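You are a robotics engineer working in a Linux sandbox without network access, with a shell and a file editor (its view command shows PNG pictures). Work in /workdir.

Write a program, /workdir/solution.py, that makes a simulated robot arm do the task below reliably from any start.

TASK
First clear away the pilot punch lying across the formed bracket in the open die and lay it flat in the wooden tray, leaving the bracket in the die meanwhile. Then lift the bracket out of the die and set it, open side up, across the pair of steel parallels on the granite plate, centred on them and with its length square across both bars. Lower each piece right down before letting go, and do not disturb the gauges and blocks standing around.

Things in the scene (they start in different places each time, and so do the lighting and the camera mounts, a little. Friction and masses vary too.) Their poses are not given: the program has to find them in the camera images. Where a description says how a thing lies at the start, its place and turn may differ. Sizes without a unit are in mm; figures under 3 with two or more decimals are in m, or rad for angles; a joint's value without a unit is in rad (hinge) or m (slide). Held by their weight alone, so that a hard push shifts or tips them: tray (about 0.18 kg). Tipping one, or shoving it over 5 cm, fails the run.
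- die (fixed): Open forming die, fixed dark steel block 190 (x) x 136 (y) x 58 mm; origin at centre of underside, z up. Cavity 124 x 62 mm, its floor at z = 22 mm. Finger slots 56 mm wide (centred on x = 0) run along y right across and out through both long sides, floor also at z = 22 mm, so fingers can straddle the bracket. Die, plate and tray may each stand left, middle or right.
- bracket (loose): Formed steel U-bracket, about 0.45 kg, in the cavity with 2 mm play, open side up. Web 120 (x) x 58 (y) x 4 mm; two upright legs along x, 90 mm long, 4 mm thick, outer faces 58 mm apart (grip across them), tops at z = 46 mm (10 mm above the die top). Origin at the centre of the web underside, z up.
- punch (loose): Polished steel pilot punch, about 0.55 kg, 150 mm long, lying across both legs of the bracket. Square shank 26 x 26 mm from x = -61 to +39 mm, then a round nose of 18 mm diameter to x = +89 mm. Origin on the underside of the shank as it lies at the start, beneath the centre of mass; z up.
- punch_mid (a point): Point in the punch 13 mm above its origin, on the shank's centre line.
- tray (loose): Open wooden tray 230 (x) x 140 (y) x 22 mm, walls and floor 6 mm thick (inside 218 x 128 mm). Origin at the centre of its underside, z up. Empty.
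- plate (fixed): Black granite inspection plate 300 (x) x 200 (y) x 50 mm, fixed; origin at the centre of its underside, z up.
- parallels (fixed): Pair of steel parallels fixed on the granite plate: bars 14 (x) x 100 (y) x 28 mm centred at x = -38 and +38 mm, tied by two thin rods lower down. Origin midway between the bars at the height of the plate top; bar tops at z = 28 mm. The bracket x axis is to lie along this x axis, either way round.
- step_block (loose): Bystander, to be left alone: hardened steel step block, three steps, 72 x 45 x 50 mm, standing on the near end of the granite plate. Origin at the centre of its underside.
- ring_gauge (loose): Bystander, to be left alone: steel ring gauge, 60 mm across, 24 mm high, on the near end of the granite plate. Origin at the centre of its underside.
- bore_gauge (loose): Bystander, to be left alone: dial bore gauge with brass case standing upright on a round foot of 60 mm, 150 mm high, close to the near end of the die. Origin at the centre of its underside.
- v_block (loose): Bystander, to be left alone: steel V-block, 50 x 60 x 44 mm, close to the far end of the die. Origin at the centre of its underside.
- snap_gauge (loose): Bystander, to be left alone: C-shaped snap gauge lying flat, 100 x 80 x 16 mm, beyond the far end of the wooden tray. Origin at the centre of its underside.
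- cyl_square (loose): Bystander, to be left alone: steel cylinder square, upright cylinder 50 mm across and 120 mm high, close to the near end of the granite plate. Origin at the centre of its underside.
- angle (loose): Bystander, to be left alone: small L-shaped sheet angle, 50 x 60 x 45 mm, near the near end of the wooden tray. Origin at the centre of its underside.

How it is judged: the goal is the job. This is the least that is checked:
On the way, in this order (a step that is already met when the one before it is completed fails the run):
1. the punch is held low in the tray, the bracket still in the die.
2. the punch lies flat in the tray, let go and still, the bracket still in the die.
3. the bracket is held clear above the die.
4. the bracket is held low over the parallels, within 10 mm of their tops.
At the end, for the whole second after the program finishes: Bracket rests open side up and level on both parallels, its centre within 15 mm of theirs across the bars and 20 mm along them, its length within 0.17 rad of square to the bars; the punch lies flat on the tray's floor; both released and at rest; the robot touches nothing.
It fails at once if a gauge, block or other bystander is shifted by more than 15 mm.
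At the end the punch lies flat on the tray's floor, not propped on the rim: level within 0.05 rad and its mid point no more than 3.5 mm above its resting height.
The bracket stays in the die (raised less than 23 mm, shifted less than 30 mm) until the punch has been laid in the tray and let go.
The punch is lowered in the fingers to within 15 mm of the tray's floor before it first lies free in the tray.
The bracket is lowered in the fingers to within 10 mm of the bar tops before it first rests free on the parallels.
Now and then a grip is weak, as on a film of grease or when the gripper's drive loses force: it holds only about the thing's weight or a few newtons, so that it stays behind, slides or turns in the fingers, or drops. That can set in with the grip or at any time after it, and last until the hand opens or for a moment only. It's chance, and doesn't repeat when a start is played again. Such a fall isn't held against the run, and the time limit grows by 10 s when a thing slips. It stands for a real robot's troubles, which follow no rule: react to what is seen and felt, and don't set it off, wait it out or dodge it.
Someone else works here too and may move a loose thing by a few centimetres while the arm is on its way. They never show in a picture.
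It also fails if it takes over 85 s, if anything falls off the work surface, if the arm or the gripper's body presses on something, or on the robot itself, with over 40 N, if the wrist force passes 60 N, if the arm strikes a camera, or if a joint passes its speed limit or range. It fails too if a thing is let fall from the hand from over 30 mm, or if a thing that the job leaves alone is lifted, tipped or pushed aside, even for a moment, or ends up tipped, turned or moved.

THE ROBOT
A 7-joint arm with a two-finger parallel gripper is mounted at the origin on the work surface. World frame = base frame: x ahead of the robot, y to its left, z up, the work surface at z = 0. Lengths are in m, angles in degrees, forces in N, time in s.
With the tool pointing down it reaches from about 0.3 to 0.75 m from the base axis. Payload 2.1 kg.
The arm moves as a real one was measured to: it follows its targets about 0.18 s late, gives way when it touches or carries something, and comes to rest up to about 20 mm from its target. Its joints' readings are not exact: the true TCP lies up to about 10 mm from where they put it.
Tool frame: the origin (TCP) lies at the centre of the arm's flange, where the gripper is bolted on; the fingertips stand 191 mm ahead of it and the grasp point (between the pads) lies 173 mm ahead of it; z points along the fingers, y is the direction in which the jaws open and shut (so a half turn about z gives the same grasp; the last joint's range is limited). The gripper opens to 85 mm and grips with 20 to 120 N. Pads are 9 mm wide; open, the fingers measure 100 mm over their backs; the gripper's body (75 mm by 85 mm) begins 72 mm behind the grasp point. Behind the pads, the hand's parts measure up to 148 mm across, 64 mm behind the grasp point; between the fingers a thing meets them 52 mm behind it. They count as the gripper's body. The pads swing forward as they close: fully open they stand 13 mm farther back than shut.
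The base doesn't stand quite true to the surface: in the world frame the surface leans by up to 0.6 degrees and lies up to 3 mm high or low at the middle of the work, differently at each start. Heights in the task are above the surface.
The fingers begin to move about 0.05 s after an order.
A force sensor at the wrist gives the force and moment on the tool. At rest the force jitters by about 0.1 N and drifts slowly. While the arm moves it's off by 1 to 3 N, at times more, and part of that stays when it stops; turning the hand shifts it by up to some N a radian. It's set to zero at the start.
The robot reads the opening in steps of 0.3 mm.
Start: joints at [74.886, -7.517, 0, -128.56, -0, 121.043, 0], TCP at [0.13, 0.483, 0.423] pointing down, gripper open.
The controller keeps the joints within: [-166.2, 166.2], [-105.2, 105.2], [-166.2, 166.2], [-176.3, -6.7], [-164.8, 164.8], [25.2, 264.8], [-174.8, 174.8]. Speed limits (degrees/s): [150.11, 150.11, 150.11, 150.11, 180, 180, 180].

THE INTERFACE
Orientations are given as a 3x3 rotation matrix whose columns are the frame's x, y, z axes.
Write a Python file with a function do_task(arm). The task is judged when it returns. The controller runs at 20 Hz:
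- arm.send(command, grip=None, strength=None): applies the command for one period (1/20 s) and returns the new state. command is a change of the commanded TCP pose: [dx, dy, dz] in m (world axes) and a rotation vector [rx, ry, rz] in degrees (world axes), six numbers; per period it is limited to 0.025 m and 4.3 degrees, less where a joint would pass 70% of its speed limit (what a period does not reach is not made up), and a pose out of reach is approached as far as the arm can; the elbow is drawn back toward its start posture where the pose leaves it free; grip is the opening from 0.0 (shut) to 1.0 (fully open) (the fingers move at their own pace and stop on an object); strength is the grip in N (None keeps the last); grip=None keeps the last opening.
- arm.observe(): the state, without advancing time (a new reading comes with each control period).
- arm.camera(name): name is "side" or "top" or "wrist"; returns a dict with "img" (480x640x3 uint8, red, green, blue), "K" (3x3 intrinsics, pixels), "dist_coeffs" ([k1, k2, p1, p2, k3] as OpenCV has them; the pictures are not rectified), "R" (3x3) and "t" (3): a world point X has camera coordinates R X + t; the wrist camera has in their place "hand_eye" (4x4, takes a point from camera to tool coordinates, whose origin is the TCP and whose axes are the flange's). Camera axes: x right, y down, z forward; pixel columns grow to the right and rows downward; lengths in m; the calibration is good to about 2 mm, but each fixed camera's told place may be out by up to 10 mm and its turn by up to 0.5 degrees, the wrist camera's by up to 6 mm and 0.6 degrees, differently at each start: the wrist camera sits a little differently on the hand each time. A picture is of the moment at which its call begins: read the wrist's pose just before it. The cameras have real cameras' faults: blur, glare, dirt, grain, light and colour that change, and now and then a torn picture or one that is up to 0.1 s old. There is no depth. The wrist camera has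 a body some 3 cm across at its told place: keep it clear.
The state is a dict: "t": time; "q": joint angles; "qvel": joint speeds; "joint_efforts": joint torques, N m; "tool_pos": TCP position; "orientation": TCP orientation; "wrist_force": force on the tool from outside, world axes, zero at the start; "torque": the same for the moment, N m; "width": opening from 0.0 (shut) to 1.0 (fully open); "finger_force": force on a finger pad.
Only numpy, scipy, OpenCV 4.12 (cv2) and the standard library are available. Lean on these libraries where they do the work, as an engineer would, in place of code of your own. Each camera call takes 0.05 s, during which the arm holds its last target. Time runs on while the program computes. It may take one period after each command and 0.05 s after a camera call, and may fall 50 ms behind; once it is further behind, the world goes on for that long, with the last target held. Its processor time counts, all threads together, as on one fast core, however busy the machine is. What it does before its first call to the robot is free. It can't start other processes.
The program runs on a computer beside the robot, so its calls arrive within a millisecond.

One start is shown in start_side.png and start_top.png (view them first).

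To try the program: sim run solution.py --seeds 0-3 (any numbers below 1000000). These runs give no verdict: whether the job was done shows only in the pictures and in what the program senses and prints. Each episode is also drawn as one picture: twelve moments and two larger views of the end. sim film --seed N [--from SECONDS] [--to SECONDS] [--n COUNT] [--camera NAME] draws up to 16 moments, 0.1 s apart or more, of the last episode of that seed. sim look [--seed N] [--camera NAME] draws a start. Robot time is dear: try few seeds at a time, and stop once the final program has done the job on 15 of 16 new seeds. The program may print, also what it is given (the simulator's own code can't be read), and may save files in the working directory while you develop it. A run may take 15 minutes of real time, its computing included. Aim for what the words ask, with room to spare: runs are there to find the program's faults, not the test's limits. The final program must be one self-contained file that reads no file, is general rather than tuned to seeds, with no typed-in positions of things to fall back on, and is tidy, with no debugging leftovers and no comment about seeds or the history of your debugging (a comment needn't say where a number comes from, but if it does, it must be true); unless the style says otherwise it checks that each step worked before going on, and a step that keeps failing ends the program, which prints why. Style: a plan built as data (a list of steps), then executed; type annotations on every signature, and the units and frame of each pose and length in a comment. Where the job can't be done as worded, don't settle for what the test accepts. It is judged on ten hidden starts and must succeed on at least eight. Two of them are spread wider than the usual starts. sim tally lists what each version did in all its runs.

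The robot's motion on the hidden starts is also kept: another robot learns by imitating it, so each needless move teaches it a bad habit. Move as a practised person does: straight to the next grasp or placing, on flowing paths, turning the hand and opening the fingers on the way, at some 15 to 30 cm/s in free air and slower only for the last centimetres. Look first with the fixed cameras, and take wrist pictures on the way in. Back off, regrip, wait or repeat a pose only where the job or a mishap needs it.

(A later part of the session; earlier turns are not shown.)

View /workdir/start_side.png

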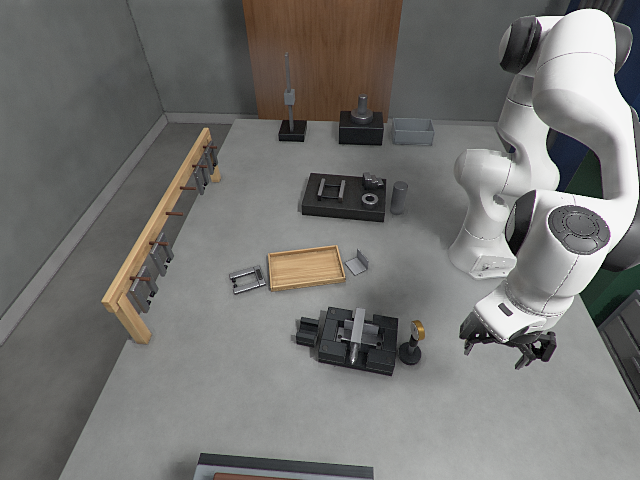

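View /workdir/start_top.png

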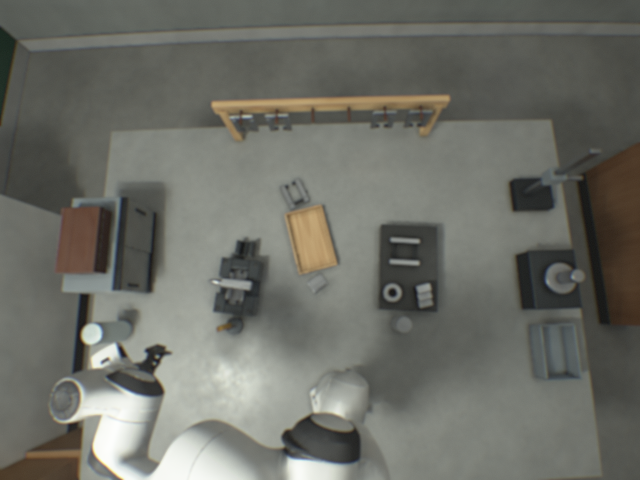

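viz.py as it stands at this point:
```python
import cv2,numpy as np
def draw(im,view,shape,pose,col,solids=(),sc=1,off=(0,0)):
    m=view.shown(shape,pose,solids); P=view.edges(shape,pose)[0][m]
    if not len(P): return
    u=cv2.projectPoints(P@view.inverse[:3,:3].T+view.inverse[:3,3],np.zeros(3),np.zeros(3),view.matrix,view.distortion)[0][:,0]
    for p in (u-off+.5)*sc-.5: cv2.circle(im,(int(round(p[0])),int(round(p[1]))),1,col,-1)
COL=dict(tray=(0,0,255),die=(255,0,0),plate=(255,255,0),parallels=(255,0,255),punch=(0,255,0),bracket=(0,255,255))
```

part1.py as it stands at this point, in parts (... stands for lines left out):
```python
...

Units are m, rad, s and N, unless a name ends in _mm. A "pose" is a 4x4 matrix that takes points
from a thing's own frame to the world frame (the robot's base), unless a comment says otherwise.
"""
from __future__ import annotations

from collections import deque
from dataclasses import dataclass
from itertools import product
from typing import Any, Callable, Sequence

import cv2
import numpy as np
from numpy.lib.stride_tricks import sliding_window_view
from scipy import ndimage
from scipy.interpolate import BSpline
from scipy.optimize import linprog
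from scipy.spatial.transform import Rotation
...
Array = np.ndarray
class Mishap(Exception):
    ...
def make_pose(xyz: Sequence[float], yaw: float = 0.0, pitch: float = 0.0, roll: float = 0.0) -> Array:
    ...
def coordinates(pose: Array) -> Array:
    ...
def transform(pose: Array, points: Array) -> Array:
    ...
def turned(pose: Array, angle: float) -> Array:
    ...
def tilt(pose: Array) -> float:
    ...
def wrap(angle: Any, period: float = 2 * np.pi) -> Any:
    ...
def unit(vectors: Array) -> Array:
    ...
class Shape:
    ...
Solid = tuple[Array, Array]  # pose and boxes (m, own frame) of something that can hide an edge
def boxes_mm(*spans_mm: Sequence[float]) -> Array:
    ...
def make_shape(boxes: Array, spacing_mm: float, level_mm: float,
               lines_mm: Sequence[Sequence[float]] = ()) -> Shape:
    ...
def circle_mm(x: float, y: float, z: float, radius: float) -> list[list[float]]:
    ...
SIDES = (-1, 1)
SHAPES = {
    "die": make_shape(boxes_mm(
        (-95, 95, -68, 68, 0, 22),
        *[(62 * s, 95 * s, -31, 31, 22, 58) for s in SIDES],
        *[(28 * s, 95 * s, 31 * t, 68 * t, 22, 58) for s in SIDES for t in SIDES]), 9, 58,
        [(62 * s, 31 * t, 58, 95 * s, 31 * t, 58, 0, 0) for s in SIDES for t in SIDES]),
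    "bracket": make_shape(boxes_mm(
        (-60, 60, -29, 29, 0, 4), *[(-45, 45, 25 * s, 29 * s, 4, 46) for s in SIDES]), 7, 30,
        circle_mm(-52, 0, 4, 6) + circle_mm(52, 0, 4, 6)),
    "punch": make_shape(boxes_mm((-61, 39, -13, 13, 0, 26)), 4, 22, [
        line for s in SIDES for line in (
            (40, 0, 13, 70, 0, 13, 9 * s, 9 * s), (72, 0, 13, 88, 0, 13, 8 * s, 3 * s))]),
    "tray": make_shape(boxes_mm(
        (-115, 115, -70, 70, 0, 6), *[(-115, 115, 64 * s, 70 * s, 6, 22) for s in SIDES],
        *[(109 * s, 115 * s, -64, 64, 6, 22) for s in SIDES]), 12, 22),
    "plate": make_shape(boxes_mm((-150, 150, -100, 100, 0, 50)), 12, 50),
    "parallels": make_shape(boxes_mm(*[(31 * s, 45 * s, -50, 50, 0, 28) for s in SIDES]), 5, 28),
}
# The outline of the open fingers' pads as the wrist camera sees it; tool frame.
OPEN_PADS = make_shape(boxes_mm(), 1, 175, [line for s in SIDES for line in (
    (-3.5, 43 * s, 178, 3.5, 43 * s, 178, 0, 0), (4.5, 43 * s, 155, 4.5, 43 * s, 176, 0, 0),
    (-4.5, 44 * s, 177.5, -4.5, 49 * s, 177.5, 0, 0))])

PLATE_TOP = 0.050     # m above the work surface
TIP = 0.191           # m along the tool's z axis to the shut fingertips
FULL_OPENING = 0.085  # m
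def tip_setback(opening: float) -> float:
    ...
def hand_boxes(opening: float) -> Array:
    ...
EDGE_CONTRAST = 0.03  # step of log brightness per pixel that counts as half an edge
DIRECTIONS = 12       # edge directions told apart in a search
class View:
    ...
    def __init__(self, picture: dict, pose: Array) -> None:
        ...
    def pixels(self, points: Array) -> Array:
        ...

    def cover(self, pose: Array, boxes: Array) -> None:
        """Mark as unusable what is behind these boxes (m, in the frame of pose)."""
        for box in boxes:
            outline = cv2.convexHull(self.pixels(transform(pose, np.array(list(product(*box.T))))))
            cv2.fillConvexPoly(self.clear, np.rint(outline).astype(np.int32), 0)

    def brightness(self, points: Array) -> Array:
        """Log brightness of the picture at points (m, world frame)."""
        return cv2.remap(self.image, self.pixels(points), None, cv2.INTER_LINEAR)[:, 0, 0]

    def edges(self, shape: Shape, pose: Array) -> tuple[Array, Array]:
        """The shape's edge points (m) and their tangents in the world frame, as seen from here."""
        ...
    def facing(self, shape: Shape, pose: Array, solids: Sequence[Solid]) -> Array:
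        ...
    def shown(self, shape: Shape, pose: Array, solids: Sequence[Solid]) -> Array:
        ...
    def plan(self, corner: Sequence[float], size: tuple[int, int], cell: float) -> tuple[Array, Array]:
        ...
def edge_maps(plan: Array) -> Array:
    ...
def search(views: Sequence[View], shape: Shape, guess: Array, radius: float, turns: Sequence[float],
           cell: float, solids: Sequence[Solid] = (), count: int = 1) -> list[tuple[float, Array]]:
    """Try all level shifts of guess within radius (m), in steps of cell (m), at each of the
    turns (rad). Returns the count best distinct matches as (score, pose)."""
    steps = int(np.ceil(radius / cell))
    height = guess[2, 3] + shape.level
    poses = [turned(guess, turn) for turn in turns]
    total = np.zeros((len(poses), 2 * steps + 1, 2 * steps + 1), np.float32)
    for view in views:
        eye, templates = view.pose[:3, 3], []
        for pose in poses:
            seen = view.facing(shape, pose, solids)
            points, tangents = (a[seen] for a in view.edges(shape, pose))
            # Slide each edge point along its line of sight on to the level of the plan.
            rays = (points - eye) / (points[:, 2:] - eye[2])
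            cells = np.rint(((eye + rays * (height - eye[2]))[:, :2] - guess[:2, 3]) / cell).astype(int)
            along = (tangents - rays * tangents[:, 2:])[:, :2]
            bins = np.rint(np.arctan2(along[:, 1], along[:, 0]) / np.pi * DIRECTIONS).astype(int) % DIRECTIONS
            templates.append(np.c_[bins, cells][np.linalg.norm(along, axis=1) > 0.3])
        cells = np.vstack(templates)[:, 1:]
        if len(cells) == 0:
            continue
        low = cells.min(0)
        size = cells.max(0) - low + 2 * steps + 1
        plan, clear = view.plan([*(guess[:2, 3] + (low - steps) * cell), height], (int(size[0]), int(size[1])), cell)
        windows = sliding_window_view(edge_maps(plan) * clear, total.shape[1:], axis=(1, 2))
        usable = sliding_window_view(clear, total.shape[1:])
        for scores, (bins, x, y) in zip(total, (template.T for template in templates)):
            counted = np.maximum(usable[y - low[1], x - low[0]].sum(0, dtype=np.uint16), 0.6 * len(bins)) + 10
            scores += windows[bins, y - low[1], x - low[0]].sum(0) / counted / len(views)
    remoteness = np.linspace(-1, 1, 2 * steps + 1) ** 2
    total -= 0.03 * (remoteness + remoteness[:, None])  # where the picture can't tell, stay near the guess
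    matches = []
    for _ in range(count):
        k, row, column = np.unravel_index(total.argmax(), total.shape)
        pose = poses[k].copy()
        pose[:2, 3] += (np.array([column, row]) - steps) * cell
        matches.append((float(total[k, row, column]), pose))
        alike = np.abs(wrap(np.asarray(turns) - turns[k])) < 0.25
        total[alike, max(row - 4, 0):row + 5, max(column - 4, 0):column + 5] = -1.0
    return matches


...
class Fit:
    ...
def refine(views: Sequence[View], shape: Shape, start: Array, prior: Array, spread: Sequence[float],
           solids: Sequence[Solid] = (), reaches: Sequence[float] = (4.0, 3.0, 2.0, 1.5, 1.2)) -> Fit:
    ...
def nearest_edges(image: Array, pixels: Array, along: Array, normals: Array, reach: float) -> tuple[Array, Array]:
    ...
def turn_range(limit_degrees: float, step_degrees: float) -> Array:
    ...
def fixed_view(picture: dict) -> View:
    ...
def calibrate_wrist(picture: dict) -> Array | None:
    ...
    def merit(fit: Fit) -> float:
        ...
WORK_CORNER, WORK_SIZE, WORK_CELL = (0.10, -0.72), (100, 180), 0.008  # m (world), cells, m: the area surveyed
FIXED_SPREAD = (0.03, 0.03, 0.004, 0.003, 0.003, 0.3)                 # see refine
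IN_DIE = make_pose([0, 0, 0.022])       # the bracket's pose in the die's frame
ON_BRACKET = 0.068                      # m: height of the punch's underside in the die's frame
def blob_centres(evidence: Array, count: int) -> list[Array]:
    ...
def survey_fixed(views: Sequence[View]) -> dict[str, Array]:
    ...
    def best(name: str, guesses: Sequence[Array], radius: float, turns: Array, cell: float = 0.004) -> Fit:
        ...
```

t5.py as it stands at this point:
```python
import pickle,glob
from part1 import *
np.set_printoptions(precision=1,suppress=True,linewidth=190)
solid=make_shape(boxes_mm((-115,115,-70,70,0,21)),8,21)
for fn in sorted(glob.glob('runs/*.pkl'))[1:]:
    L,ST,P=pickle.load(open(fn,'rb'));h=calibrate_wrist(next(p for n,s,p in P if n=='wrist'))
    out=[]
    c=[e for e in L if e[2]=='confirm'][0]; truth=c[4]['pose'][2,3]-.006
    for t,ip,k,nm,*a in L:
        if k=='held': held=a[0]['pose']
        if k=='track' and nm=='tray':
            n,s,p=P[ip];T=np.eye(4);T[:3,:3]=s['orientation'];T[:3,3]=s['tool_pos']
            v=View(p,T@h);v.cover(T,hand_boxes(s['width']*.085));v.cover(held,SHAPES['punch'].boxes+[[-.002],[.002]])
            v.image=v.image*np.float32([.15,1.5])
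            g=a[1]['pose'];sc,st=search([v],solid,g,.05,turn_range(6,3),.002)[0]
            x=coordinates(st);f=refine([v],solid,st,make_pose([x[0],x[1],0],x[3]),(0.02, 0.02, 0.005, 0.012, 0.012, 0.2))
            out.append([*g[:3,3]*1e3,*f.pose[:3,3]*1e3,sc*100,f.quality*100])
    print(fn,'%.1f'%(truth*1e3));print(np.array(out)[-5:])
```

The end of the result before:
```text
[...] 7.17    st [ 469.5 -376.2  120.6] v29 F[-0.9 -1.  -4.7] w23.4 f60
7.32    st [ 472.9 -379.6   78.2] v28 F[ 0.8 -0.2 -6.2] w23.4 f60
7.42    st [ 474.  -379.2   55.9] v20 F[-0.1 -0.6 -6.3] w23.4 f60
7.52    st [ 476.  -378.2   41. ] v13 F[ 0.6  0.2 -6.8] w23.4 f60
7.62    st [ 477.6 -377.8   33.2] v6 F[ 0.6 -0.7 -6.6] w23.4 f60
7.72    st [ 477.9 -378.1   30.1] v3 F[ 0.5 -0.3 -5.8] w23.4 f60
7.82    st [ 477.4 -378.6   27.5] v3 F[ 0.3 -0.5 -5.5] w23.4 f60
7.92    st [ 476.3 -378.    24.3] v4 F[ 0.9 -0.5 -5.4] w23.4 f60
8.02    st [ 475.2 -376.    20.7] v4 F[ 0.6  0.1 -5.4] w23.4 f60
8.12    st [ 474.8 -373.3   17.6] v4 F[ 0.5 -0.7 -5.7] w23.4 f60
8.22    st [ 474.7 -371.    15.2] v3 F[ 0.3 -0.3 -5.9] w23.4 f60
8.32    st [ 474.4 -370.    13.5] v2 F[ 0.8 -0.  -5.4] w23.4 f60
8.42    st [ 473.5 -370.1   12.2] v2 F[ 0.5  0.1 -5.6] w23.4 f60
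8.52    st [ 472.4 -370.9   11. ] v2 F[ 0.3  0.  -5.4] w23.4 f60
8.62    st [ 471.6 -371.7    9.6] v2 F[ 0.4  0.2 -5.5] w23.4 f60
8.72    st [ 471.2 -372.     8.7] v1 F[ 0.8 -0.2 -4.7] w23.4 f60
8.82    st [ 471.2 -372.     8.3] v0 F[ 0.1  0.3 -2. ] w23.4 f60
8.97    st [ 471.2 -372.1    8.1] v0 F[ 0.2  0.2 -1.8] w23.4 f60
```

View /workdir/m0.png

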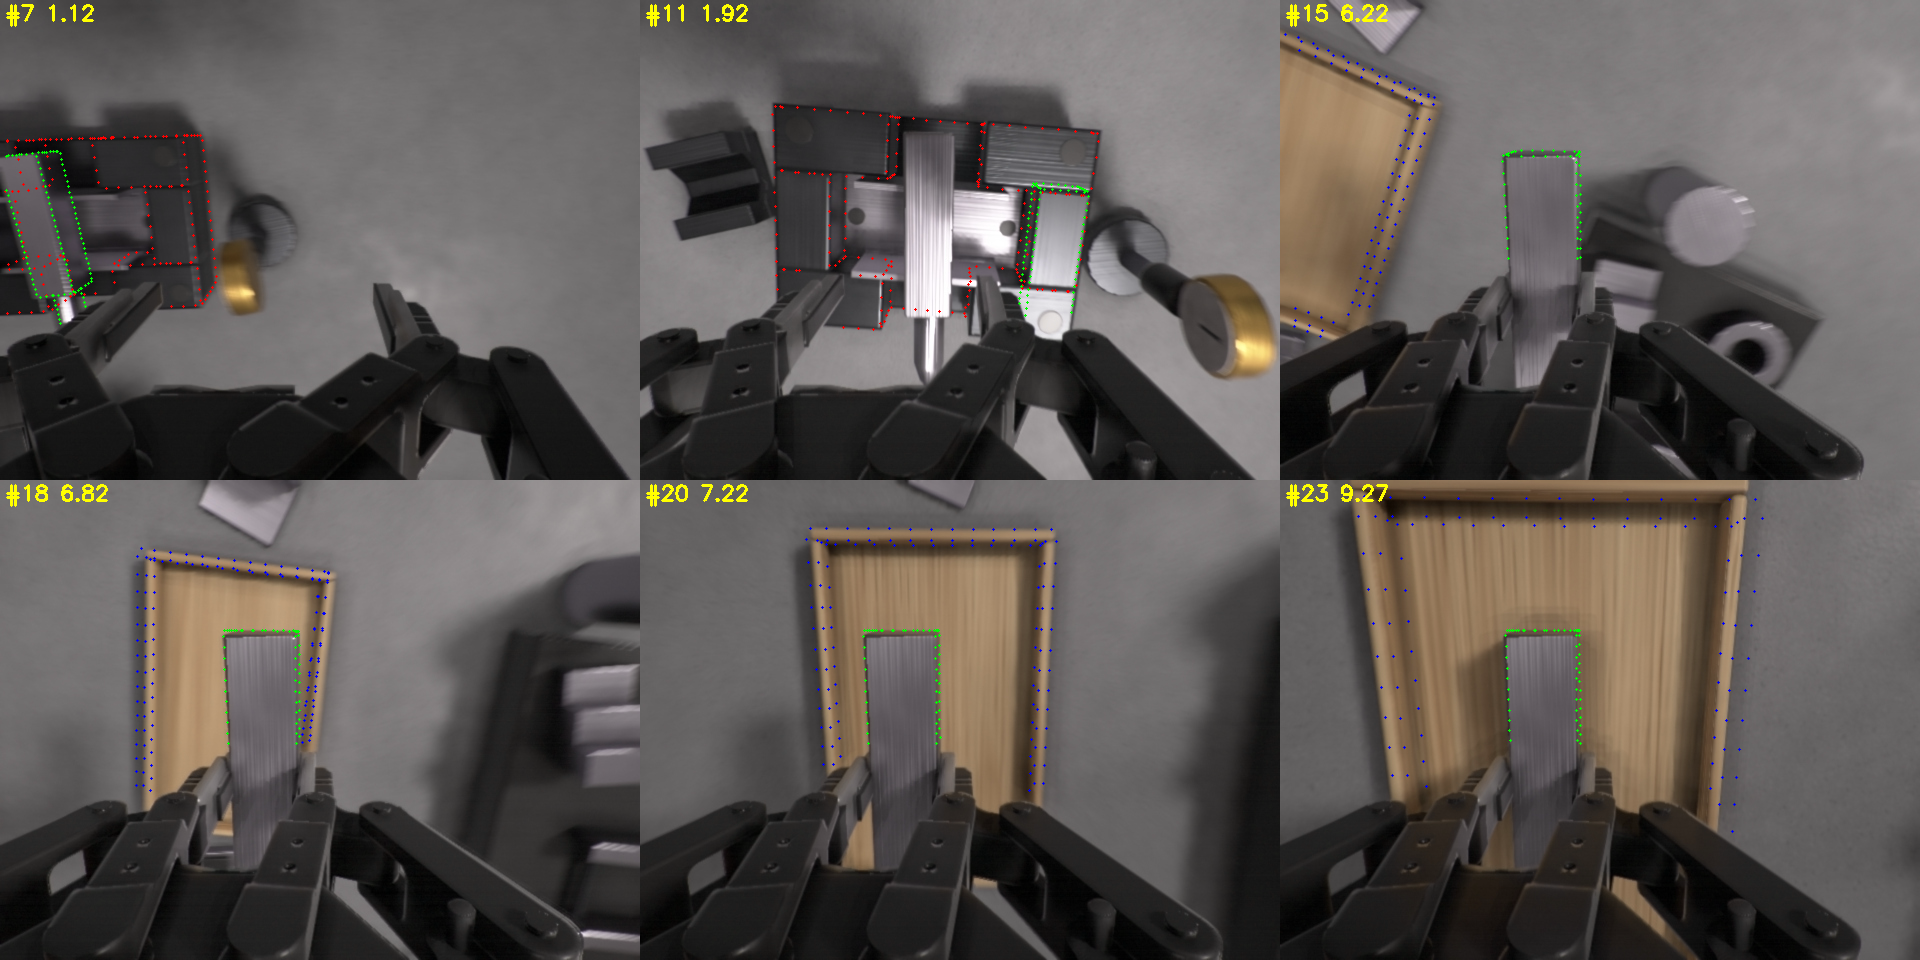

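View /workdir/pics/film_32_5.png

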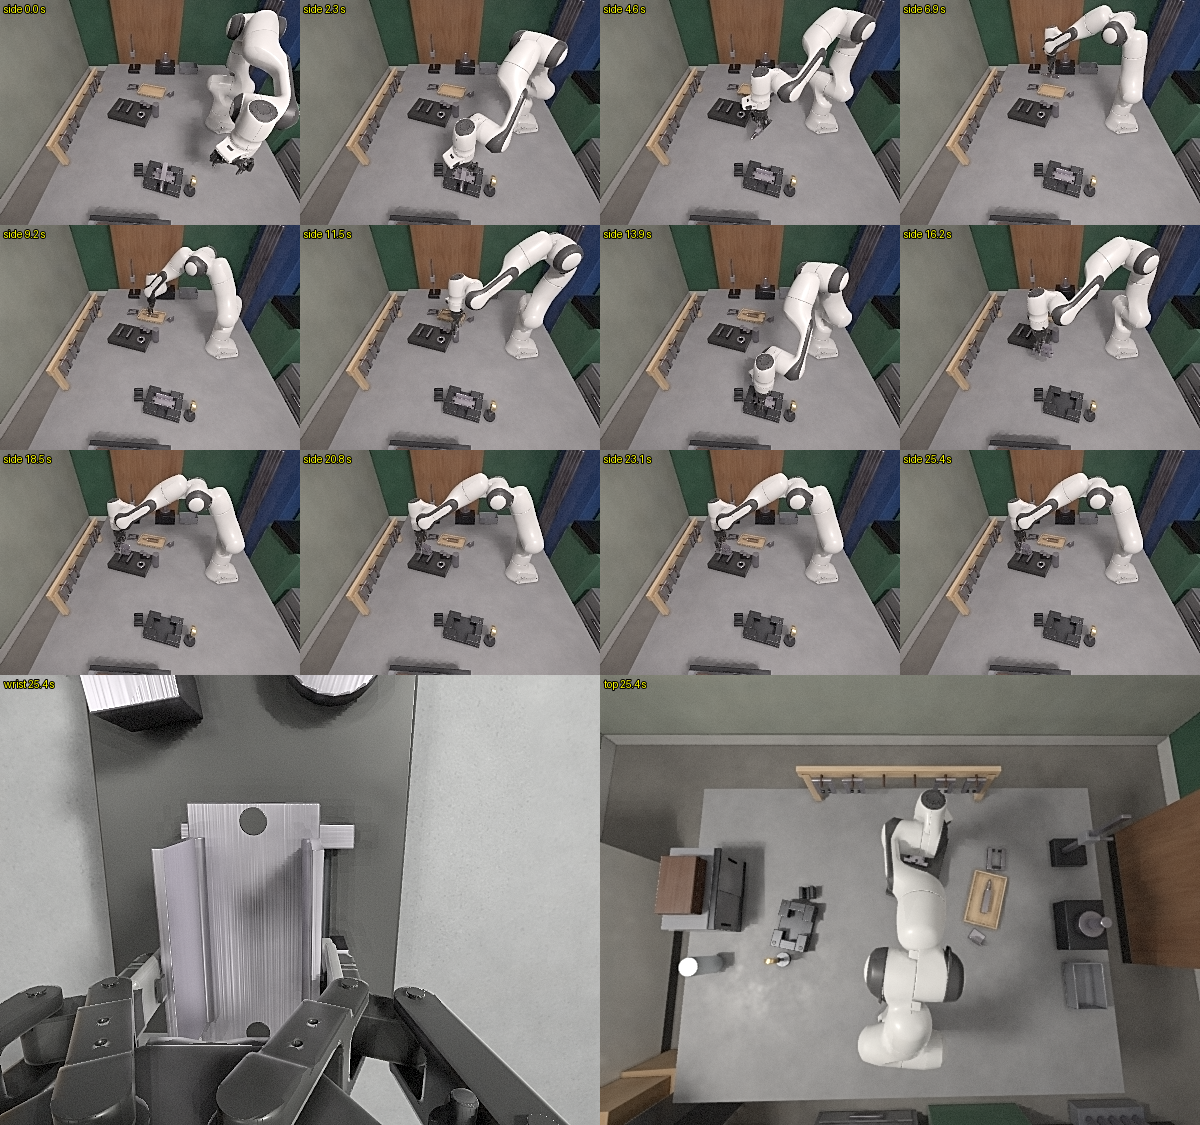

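```bash
cd /workdir; python3 - <<'E'
def sub(s,a,b,new):
    i=s.index(a); j=s.index(b,i); return s[:i]+new+s[j:]
def rep(s,a,b):
    assert a in s,a
    return s.replace(a,b)
s=open('part1.py').read()
s=rep(s,"""            counted = np.maximum(usable[y - low[1], x - low[0]].sum(0, dtype=np.uint16), 0.6 * len(bins)) + 10
""","""            counted = usable[y - low[1], x - low[0]].sum(0, dtype=np.uint16)
            counted = np.maximum(counted, 0.85 * counted.max()) + 10  # a half-hidden match must not win
""")
s=rep(s,"    def brightness(self",'''    def wood_only(self) -> View:
        """The same view, showing only where there is wood: no grain, rims or shadows."""
        view, warmth = copy(self), self.image[..., 1]
        plain, wood = np.percentile(warmth[::8, ::8], [10, 96])
        share = np.clip((warmth - plain) / max(wood - plain, 0.06), 0.15, 0.6).astype(np.float32)
        view.image = cv2.merge([share, np.zeros_like(share)])
        return view

    def brightness(self''')
s=rep(s,"from dataclasses","from copy import copy\nfrom dataclasses")
s=rep(s,"# The outline of the open","TRAY_OUTLINE = make_shape(boxes_mm((-115, 115, -70, 70, 0, 20)), 8, 20)  # its rims are rounded\n# The outline of the open")
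open('part1.py','w').write(s)
E
cat > ev.py <<'E'
import pickle,glob,os
from part1 import *
np.set_printoptions(precision=1,suppress=True,linewidth=190)
def load(fn):
    L,ST,P=pickle.load(open(fn,'rb'))
    for n,s,p in P:
        if p['img'].ndim<3: p['img']=cv2.imdecode(p['img'],1)
    p0=next(p for n,s,p in P if n=='wrist');h=calibrate_wrist(p0);h=p0['hand_eye'] if h is None else h
    def view(ip):
        n,s,p=P[ip];T=np.eye(4);T[:3,:3]=s['orientation'];T[:3,3]=s['tool_pos']
        v=View(p,T@h);v.cover(T,hand_boxes(s['width']*.085));return v
    return L,ST,P,view
E
cat > t5.py <<'E'
from ev import *
for fn in sorted(glob.glob('runs/*.pkl')):
    L,ST,P,view=load(fn);out=[]
    c=[e for e in L if e[2]=='confirm']; truth=c[0][4]['pose'][2,3]-.006 if c else -.003
    for t,ip,k,nm,*a in L:
        if k=='held': held=a[0]['pose']
        if k=='track' and nm=='tray' and t<9.5:
            v=view(ip);v.cover(held,SHAPES['punch'].boxes+[[-.002],[.002]]);v=v.wood_only()
            g=a[1]['pose'];sc,st=search([v],TRAY_OUTLINE,g,.05,turn_range(6,3),.002)[0]
            x=coordinates(st);f=refine([v],TRAY_OUTLINE,st,make_pose([x[0],x[1],0],x[3]),(0.02, 0.02, 0.005, 0.005, 0.005, 0.2),reaches=(6,4,3,2,1.5))
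            out.append([*f.pose[:3,3]*1e3,sc*100,f.quality*100])
    o=np.array(out)[-7:];print(fn,'%.1f'%(truth*1e3),'z',o[:,2],'dx',o[:,0]-o[-2,0],'dy',o[:,1]-o[-2,1],o[:,3:].min(0))
E
python3 t5.py
cat > t7.py <<'E'
from ev import *
nose=[l for s in SIDES for l in((40,0,13,70,0,13,9*s,9*s),(72,0,13,88,0,13,8*s,3*s))]
box=boxes_mm((-61,39,-13,13,0,26))
def ends(n): return [(x,-11+d,26,x,11+d,26,0,0) for x in(-61,39) for d in np.linspace(-1,1,n)]
V={'old':SHAPES['punch'],'ends1':make_shape(box,4,22,nose+ends(1)),'ends2':make_shape(box,4,24,nose+ends(2)),'ends3':make_shape(box,4,24,nose+ends(3))}
R={k:[] for k in V}
for fn in sorted(glob.glob('runs/*.pkl')):
    L,ST,P,view=load(fn);rel={k:[] for k in V};die={}
    ev=[e for e in L if e[2]=='track' and e[3] in('die','punch') and e[0]<7]
    ref=[e[5]['pose'] for e in ev if e[3]=='punch'][-1]
    for t,ip,k,nm,sc,f in ev:
        if nm=='die': die[ip]=f['pose'];continue
        if ip not in die: continue
        v=view(ip);d=die[ip];sol=[(d,SHAPES['die'].boxes)];g=ref.copy();g[2,3]=d[2,3]+.068
        for kk,sh in V.items():
            if v.shown(sh,g,sol).sum()<.6*v.facing(sh,g,sol).sum(): continue
            T=turn_range(6,3);sc,st=search([v],sh,g,.07,np.r_[T,T+np.pi],.002,sol)[0]
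            f=refine([v],sh,st,st,(0.02, 0.02, 0.0005, 0.005, 0.005, 0.2),sol)
            rel[kk].append(np.linalg.inv(d)@f.pose)
    allp=np.array([coordinates(p) for r in rel.values() for p in r]);m=np.median(allp,0);M=make_pose(m[:3],m[3])
    for kk in V:
        e=np.array([coordinates(np.linalg.inv(M)@p)[[0,1,3]]*[1e3,1e3,57] for p in rel[kk]]);R[kk].append(e)
        if kk in('old','ends2'):print(fn[-9:],kk,e[:,0],e[:,1])
for kk in V: e=np.abs(np.vstack(R[kk]));print(kk,len(e),np.minimum(e,10).mean(0).round(2).tolist(),(e[:,0]>3).sum(),(e[:,1]>3).sum())
E
python3 t7.py
```

```text
runs/r21853601.pkl 1.1 z [ 5.1  6.6  9.6  8.9  6.  -0.   7.3] dx [-4.2 -3.2 -2.7 -1.3 -0.2  0.   1.4] dy [-9.5 -4.7 -6.  -4.  -1.9  0.  -0.9] [52.3 50.1]
runs/r21853708.pkl 1.1 z [-0.   3.1  6.7  7.   7.4  5.9] dx [-4.8 -3.5 -2.2 -1.3  0.   0.7] dy [-1.9 -2.6 -3.1 -1.5  0.   1.1] [49.7 69.9]
runs/r21853974.pkl 5.4 z [ 6.4  8.6 11.5 11.2 10.   9.1  7.6] dx [ 0.2  0.8  1.2  0.9  0.5  0.  -1. ] dy [-4.2 -4.2 -4.2 -2.3 -0.9  0.   1.4] [53.4 70. ]
runs/r21854127.pkl 2.4 z [ 7.   8.6  9.4 11.2  8.4  6.7  3.9] dx [0.4 0.6 0.9 0.5 0.1 0.  6.1] dy [-5.2 -4.7 -3.5 -2.7 -1.   0.  -1.2] [37.7 75.8]
runs/r21873209.pkl 4.2 z [ 0.3 15.2 12.1 15.7 11.2  9.3] dx [12.1  1.5  2.3  0.4  0.   0.6] dy [-1.1  1.7 -1.3  0.3  0.   0.5] [38.5 44.3]
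runs/r21873210.pkl 1.7 z [-0.1 -1.6 17.2 12.5  8.6  6. ] dx [ 1.  -3.6  1.1 -0.1  0.   0. ] dy [ 3.5 -9.2  1.2  0.3  0.   1. ] [29.7 40.4]
runs/r21873447.pkl 4.4 z [13.2 14.4 12.8 12.2 10.1  7.9  6.8] dx [ 3.2  2.2  1.8  1.4  0.9  0.  -0.6] dy [ 0.2  1.1 -0.6 -0.8 -0.8  0.   0.9] [63.  59.6]
runs/r21876277.pkl 1.0 z [14.  12.5 12.6 11.3  8.5  7.2  5.7] dx [ 2.5  1.9  1.4  0.8  0.1  0.  10.1] dy [ 0.6 -2.  -1.7 -1.8 -1.2  0.  -0. ] [36.7 52.8]
runs/r21876578.pkl 0.2 z [ 4.9 11.4  8.6  6.8  4.1] dx [-70.8  -0.2  -0.    0.    7.7] dy [32.8  1.8  0.7  0.  -2.4] [19.4 32.4]
runs/r21881290.pkl -3.0 z [10.2  6.5  3.9  1.5  1.6  1.9  3. ] dx [ 3.2  2.7  3.3 -8.6  5.   0.   4.3] dy [-2.8 -3.  -2.5  2.5 -1.2  0.  -1.6] [49.8 75.6]
53601.pkl old [ -4.6 -10.8 -20.9   0.4   0.1] [ 0.9  2.   1.6 -0.1  0.1]
53601.pkl ends2 [  1.3   1.6 -20.8   0.4   0. ] [1.2 1.8 1.6 0.2 0.2]
53708.pkl old [ 0.5 -6.6  1.   0.5  0.3] [ 3.2 -0.1 -0.6 -1.4 -0.6]
53708.pkl ends2 [ 4.9 -6.6 -5.1  0.6  0.6] [ 3.4 -0.1 -2.4 -1.1 -0.6]
53974.pkl old [-3.3 -0.3  3.4 -1.3] [-10.5 -12.3  11.   11.4]
53974.pkl ends2 [-3.3 -0.4  3.3 -1.3] [-10.4 -12.2  10.4  11.3]
54127.pkl old [0.6 0.2 0.6 0.2 0.2 0.3] [ 4.4  1.6  1.8 -2.3  0.9 -1. ]
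54127.pkl ends2 [ 0.3 -0.  -0.1 -0.3 -0.1  0.2] [ 3.9 -0.  -1.3 -0.1  0.9 -1. ]
73209.pkl old [ 0.4  0.2 -0.4 -1.   0.2] [ 0.6 -0.3 -0.8 -0.1  0.1]
73209.pkl ends2 [ 0.3  0.1 -0.3 -0.2 -0.2] [ 0.7 -0.1 -0.8  0.   0.1]
73210.pkl old [  1.4 -10.    4.6  -3.1   0.2  -0.2] [ 0.1  1.9 -2.2  0.1  0.6 -0.5]
73210.pkl ends2 [ 1.3  0.1  1.9  0.4  0.3 -0.3] [ 0.3  1.5 -2.2  0.1  0.6 -0.5]
73447.pkl old [1.  0.  0.7 0.5 1. ] [-3.6 -1.4  1.4  1.2  0.3]
73447.pkl ends2 [ 0.7 -0.1 -0.1  0.3  1. ] [-3.6 -1.7  0.1  1.3  0.3]
76277.pkl old [  0.3  -0.3 -10.4   0.7   0.3  -0.6] [-1.7 -0.6  4.2 -2.4  0.2  0.3]
76277.pkl ends2 [ 0.9 -0.9  0.8  0.7 -1.1] [-4.   3.8 -2.4  0.2  0.3]
76578.pkl old [  1.7   0.8  -0.1  -0.2  -4.4  -1.  -23.4] [-0.  -0.4 -0.1  0.4  0.3  0.1  1.4]
76578.pkl ends2 [  1.7   1.3   0.4   0.1   0.2  -0.9 -23.2] [-0.  -0.4 -0.1  0.4  0.8  0.1  1.7]
81290.pkl old [-0.4  0.  -8.5  0.5 -0.7  0.2] [-0.   0.2  1.9 -0.1  1.7 -0.9]
81290.pkl ends2 [-0.3  0.  -0.   0.5 -9.  -5.5] [ 0.1  0.4 -0.6 -0.   1.6 -1. ]
old 55 [2.0, 1.72, 1.83] 13 8
ends1 54 [1.92, 1.67, 1.81] 11 7
ends2 54 [1.52, 1.69, 1.75] 9 9
ends3 54 [1.65, 1.77, 1.87] 9 9
```

```bash
cd /workdir; sed -i 's/0.06), 0.15, 0.6)/0.06), 0.3, 0.75)/; s/(-115, 115, -70, 70, 0, 20)), 8, 20)  # its rims are rounded/(-115, 115, -70, 70, 0, 22)), 8, 22)/' part1.py; python3 t5.py | cut -c1-80
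cat > t7.py <<'E'
from ev import *
import part1
def nose(n): return [l for s in SIDES for d in np.arange(n)*1.3 for l in((40+d,0,13,68+d,0,13,9*s,9*s),(71+d,0,13,86+d,0,13,8*s,3*s))]
box=boxes_mm((-61,39,-13,13,0,26))
def ends(n): return [(x,-11+d,26,x,11+d,26,0,0) for x in(-61,39) for d in np.linspace(-1,1,n)]
A=make_shape(box,4,24,nose(1)+ends(2));B=make_shape(box,4,24,nose(2)+ends(2))
V={'A':(A,0,.03),'Af':(A,1,.03),'Bf':(B,1,.03),'Af5':(A,1,.06),'Bf5':(B,1,.06),'Bf9':(B,1,.1),'B5':(B,0,.06),'Bk':(B,2,.03),'Bk5':(B,2,.06)}
R={k:[] for k in V};SP=(0.02, 0.02, 0.0005, 0.005, 0.005, 0.2)
for fn in sorted(glob.glob('runs/*.pkl')):
    L,ST,P,view=load(fn);rel={k:[] for k in V};die={}
    ev=[e for e in L if e[2]=='track' and e[3] in('die','punch') and e[0]<7]
    ref=[e[5]['pose'] for e in ev if e[3]=='punch'][-1];ips=[]
    for t,ip,k,nm,sc,f in ev:
        if nm=='die': die[ip]=f['pose'];continue
        if ip not in die or ('53974' in fn and ip<7): continue
        v=view(ip);d=die[ip];sol=[(d,SHAPES['die'].boxes)];g=ref.copy();g[2,3]=d[2,3]+.068
        if v.shown(A,g,sol).sum()<.6*v.facing(A,g,sol).sum(): continue
        ips.append(ip)
        for kk,(sh,fine,ec) in V.items():
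            part1.EDGE_CONTRAST=ec
            T=turn_range(6,3);ms=search([v],sh,g,.07,np.r_[T,T+np.pi],.002,sol,count=3 if fine==2 else 1)
            fs=[refine([v],sh,st,st,SP,sol) for sc,st in ms];f=max(fs,key=lambda f:f.quality)
            if fine:
                sc,st=search([v],sh,f.pose,.026,[0,np.pi],.001,sol)[0];f=refine([v],sh,st,st,SP,sol,reaches=(2,1.5,1.2))
            rel[kk].append(np.linalg.inv(d)@f.pose)
        part1.EDGE_CONTRAST=.03
    allp=np.array([coordinates(p) for r in rel.values() for p in r]);m=np.median(allp,0);M=make_pose(m[:3],m[3])
    for kk in V:
        e=np.array([coordinates(np.linalg.inv(M)@p)[[0,1,3]]*[1e3,1e3,57] for p in rel[kk]]);R[kk].append(e)
        if kk in('Bf5',):print(fn[-9:],kk,ips,e[:,0],e[:,1])
for kk in V: e=np.abs(np.vstack(R[kk]));print(kk,len(e),np.minimum(e,10).mean(0).round(2).tolist(),(e[:,0]>3).sum(),(e[:,1]>3).sum())
E
python3 t7.py
```

```text
runs/r21853601.pkl 1.1 z [1.1 3.1 5.4 4.7 3.2 3.2 3.5] dx [-4.5 -4.  -3.3 -1.9 -
runs/r21853708.pkl 1.1 z [-7.2 -3.3  1.8  3.5  3.7  2. ] dx [-4.1 -3.  -2.  -1.2
runs/r21853974.pkl 5.4 z [1.5 4.1 6.  6.6 5.7 5.1 4.9] dx [-0.4  0.4  0.8  0.8  
runs/r21854127.pkl 2.4 z [3.1 4.2 5.5 7.2 4.3 3.  1.2] dx [ 0.2  0.6  0.7  0.4  
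runs/r21873209.pkl 4.2 z [0.2 6.9 7.9 9.7 7.  5.9] dx [10.6  5.3  2.5  0.4  0.  
runs/r21873210.pkl 1.7 z [ 4.7  1.1 12.2  7.8  4.8  3.3] dx [ 1.2 -1.3  0.9 -0.1
runs/r21873447.pkl 4.4 z [10.  10.3  8.5  7.5  5.3  3.9  3.3] dx [ 2.7  2.3  2. 
runs/r21876277.pkl 1.0 z [9.7 8.3 8.1 6.5 4.2 3.6 3. ] dx [2.8 2.3 1.6 0.9 0.1 0
runs/r21876578.pkl 0.2 z [0.5 7.5 4.4 3.5 1.3] dx [-56.4   0.2   0.1   0.    7.4
runs/r21881290.pkl -3.0 z [ 5.2  1.9  0.  -1.4 -1.2 -0.9 -0.1] dx [-3.1 -3.8 -3.
53601.pkl Bf5 [7, 8, 9, 10, 11] [ -0.   -0.  -16.3   4.9   4.6] [-0.1  1.   1.  -1.1 -1.4]
53708.pkl Bf5 [6, 7, 8, 9, 10] [ 5.9 -6.  -4.8  0.8  1.1] [ 3.4 -0.2 -2.7 -1.1 -0.4]
53974.pkl Bf5 [7, 8, 9] [-22.7   0.1   0.8] [ 3.7 -0.   4.3]
54127.pkl Bf5 [5, 6, 7, 8, 9, 10] [ 0.1 -0.2 -0.3 -0.2  0.2  0.1] [ 5.4  1.3 -0.3 -1.3  1.9 -0. ]
73209.pkl Bf5 [6, 7, 8, 9, 10] [ 1.1 -0.2 -0.7 -0.2  1. ] [-1.9  0.9 -0.2  0.4  0.4]
73210.pkl Bf5 [7, 8, 9, 10, 11, 12] [ 0.7 -0.3  1.8  0.3  0.1 -0.5] [-0.1  1.7 -2.5 -0.2  0.2 -0.9]
73447.pkl Bf5 [6, 7, 8, 9, 10] [ 0.8  0.  -0.   0.5  1.1] [-3.5 -1.5 -0.1  1.5  0.4]
76277.pkl Bf5 [6, 7, 8, 9, 10] [ 0.7 -0.9  0.7 -0.1  0.5] [-3.1  3.6 -2.5  0.1  0.2]
76578.pkl Bf5 [9, 10, 11, 12, 13, 14, 15] [  1.6   0.4   0.1   0.1   0.2  -1.  -23.1] [-0.2 -0.6 -0.2  0.4  0.7 -0.1  1.1]
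81290.pkl Bf5 [7, 8, 9, 10, 11, 12] [-0.3  0.1 -8.3  0.6 -1.4  1.1] [-0.   0.6  1.9 -0.1  1.7 -0.9]
A 53 [2.06, 1.16, 1.44] 11 6
Af 53 [1.99, 1.12, 1.51] 11 6
Bf 53 [1.29, 1.21, 0.91] 7 5
Af5 53 [1.76, 1.17, 1.2] 10 5
Bf5 53 [1.65, 1.22, 1.2] 9 7
Bf9 53 [1.89, 1.26, 1.16] 10 8
B5 53 [1.78, 1.12, 1.06] 10 6
Bk 53 [1.5, 1.18, 1.25] 7 6
Bk5 53 [2.09, 1.19, 1.81] 10 6
```

```bash
cd /workdir; cat > t8.py <<'E'
from ev import *
from viz import *
ims=[]
for r,i in (('53601',9),('53601',10),('76578',15),('81290',9),('53708',7),('53974',7)):
    L,ST,P,view=load(glob.glob(f'runs/*{r}.pkl')[0]);v=view(i)
    f=[e for e in L if e[1]==i and e[3]=='punch'][0][5]['pose']
    c=v.pixels(f[None,:3,3]+[0,0,.02])[0,0].astype(int);o=np.clip(c-160,0,[320,160])
    im=P[i][2]['img'].copy();im[v.clear==0,2]=200
    im=cv2.resize(im[o[1]:o[1]+320,o[0]:o[0]+320],None,fx=2,fy=2);draw(im,v,SHAPES['punch'],f,(0,255,0),sc=2,off=o);ims.append(im)
cv2.imwrite('m0.png',np.vstack([np.hstack(ims[:3]),np.hstack(ims[3:])])[...,::-1])
E
python3 t8.py
```

View /workdir/m0.png

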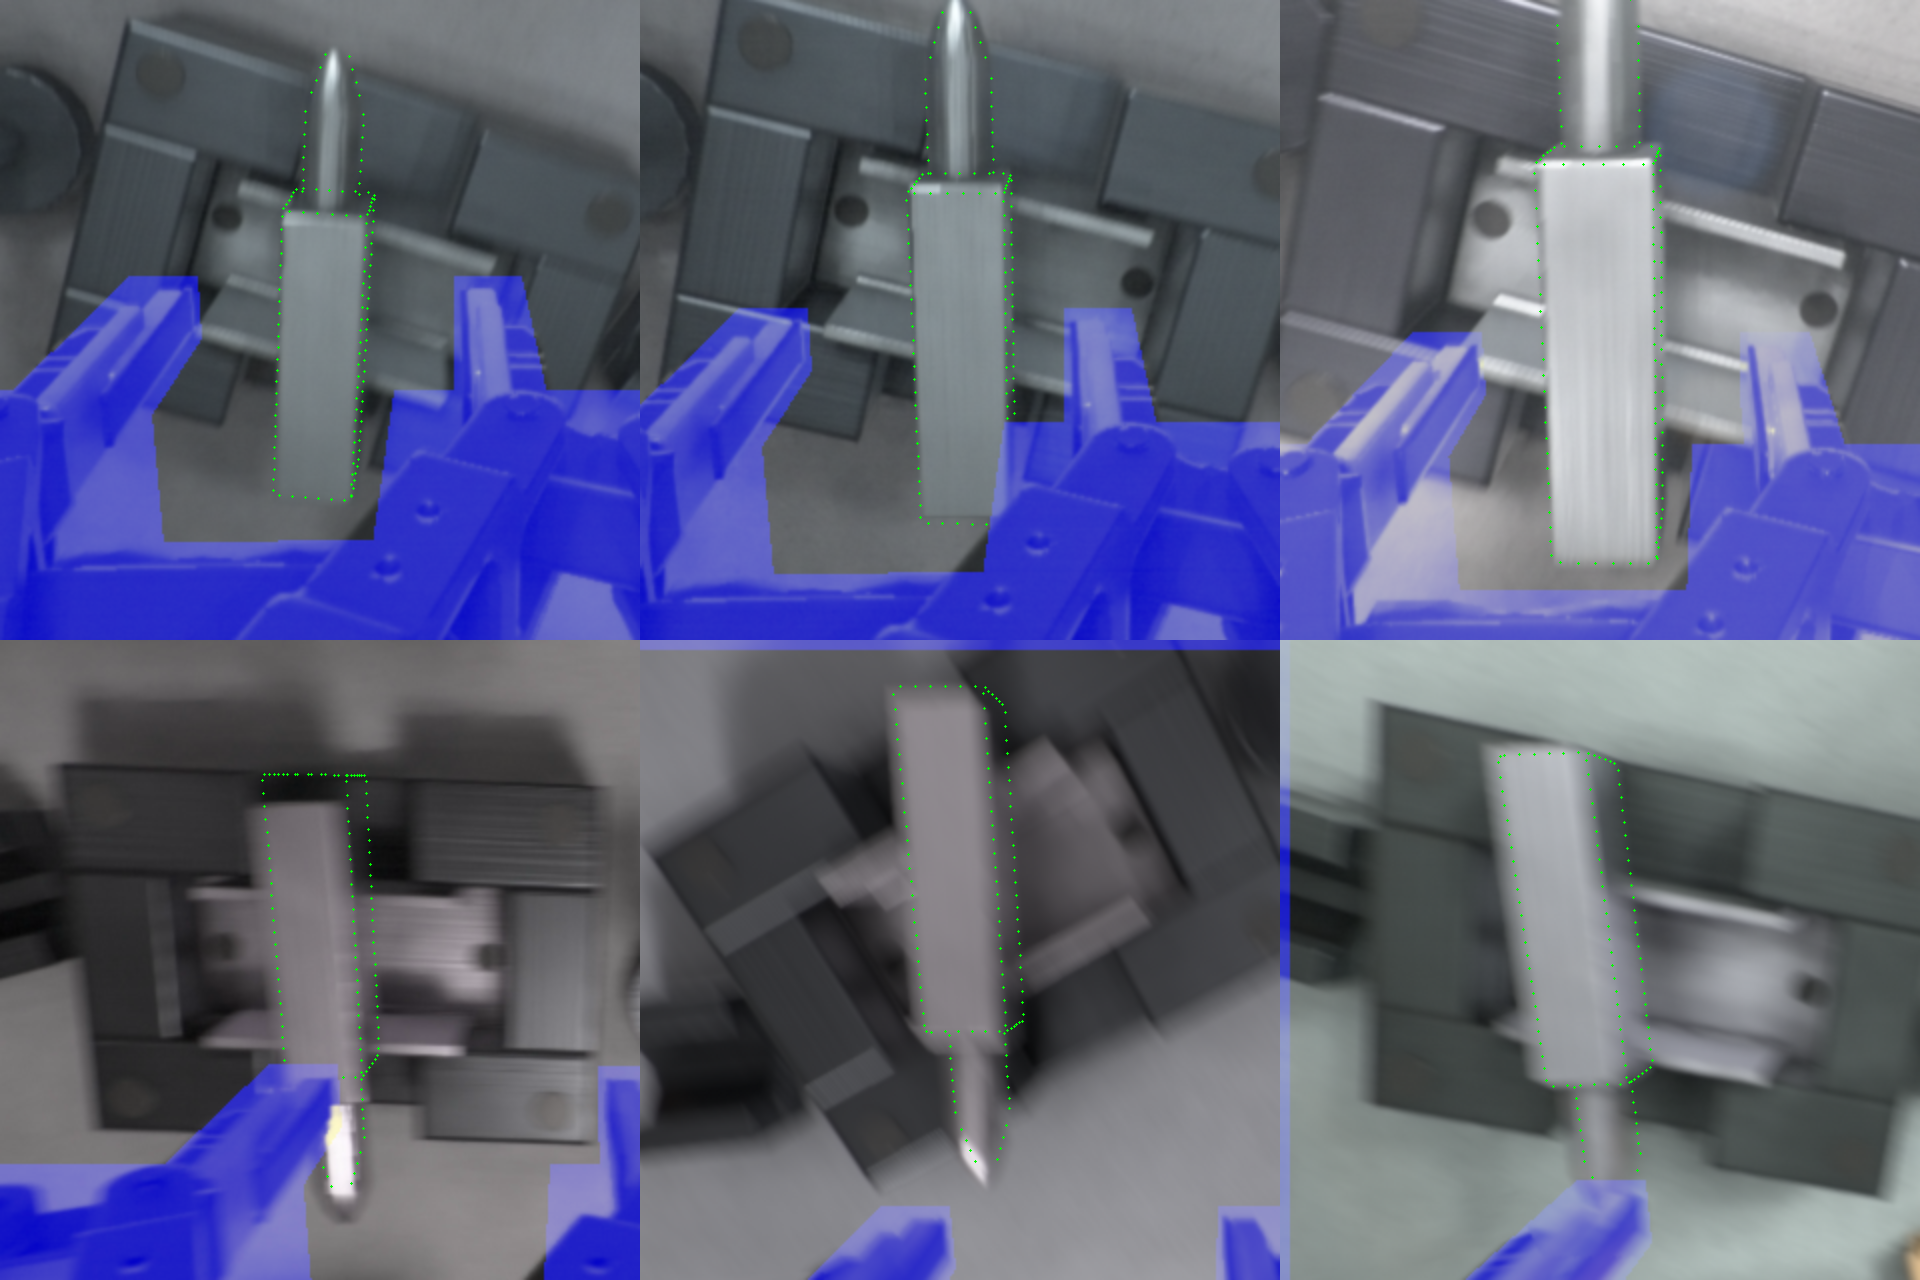

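```bash
cd /workdir; python3 - <<'E'
s=open('t7.py').read()
i=s.index("V={");j=s.index("\n",i)
s=s[:i]+"""hl=lambda r:[(42,0,13,82,0,13,r*s,r*s) for s in SIDES]
C=make_shape(box,4,24,nose(2)+ends(2)+hl(3));D=make_shape(box,4,24,nose(1)+ends(2)+hl(3));E=make_shape(box,4,24,nose(1)+ends(2)+hl(2.5)+hl(5.5))
V={'B':(B,0,.03),'Bf':(B,1,.03),'C':(C,0,.03),'Cf':(C,1,.03),'D':(D,0,.03),'Df':(D,1,.03),'E':(E,0,.03),'Ef':(E,1,.03)}"""+s[j:]
s=s.replace("in('Bf5',)","in('Ef',)").replace("(e[:,1]>3).sum())","(e[:,1]>3).sum(),(e[:,2]>90).sum())")
open('t7.py','w').write(s)
E
python3 t7.py
```

```text
53601.pkl Ef [7, 8, 9, 10, 11] [ 0.8  1.2  0.8 -0.  -0.4] [ 0.5  1.4  1.7 -0.1  0.1]
53708.pkl Ef [6, 7, 8, 9, 10] [ 5.2 -6.2 -4.9  0.6  1.2] [ 3.1 -1.3 -2.5 -1.4 -0.5]
53974.pkl Ef [7, 8, 9] [-0.6 -0.2 -0. ] [ 1.6 -3.3  0. ]
54127.pkl Ef [5, 6, 7, 8, 9, 10] [ 0.  -0.1 -0.  -0.2  0.2  0.1] [ 3.6  0.3  0.8 -1.6  1.8 -0. ]
73209.pkl Ef [6, 7, 8, 9, 10] [ 0.8 -0.1 -0.5  0.   1.2] [-2.   0.5  0.6  0.2 -0.3]
73210.pkl Ef [7, 8, 9, 10, 11, 12] [ 0.1 -0.4  1.8  0.   0.1 -0.5] [-0.3  2.  -2.5 -0.1  0.4 -0.7]
73447.pkl Ef [6, 7, 8, 9, 10] [ 0.1 -0.8 -0.8 -0.   0.4] [-3.7  3.4  0.2  0.5 -0. ]
76277.pkl Ef [6, 7, 8, 9, 10] [ 0.6 -0.8  0.7  0.2  0.5] [-2.3  4.1 -2.2  0.6  0.1]
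76578.pkl Ef [9, 10, 11, 12, 13, 14, 15] [ 1.6  1.  -0.3 -0.   0.1 -1.  -1.2] [-0.2 -0.6 -0.4 -0.1  0.5 -0.   0.5]
81290.pkl Ef [7, 8, 9, 10, 11, 12] [-0.2  0.2  0.1  0.8 -1.4  0.5] [-0.4  1.3  1.9  0.5  1.7 -0.9]
B 53 [1.47, 1.03, 0.93] 7 5 1
Bf 53 [1.31, 1.15, 0.91] 7 4 1
C 53 [1.19, 1.06, 0.71] 5 5 0
Cf 53 [1.01, 1.12, 0.74] 4 4 0
D 53 [1.15, 1.18, 0.64] 5 5 0
Df 53 [0.82, 1.14, 0.68] 3 6 0
E 53 [0.99, 1.09, 0.76] 4 3 0
Ef 53 [0.79, 1.15, 0.8] 3 6 0
```

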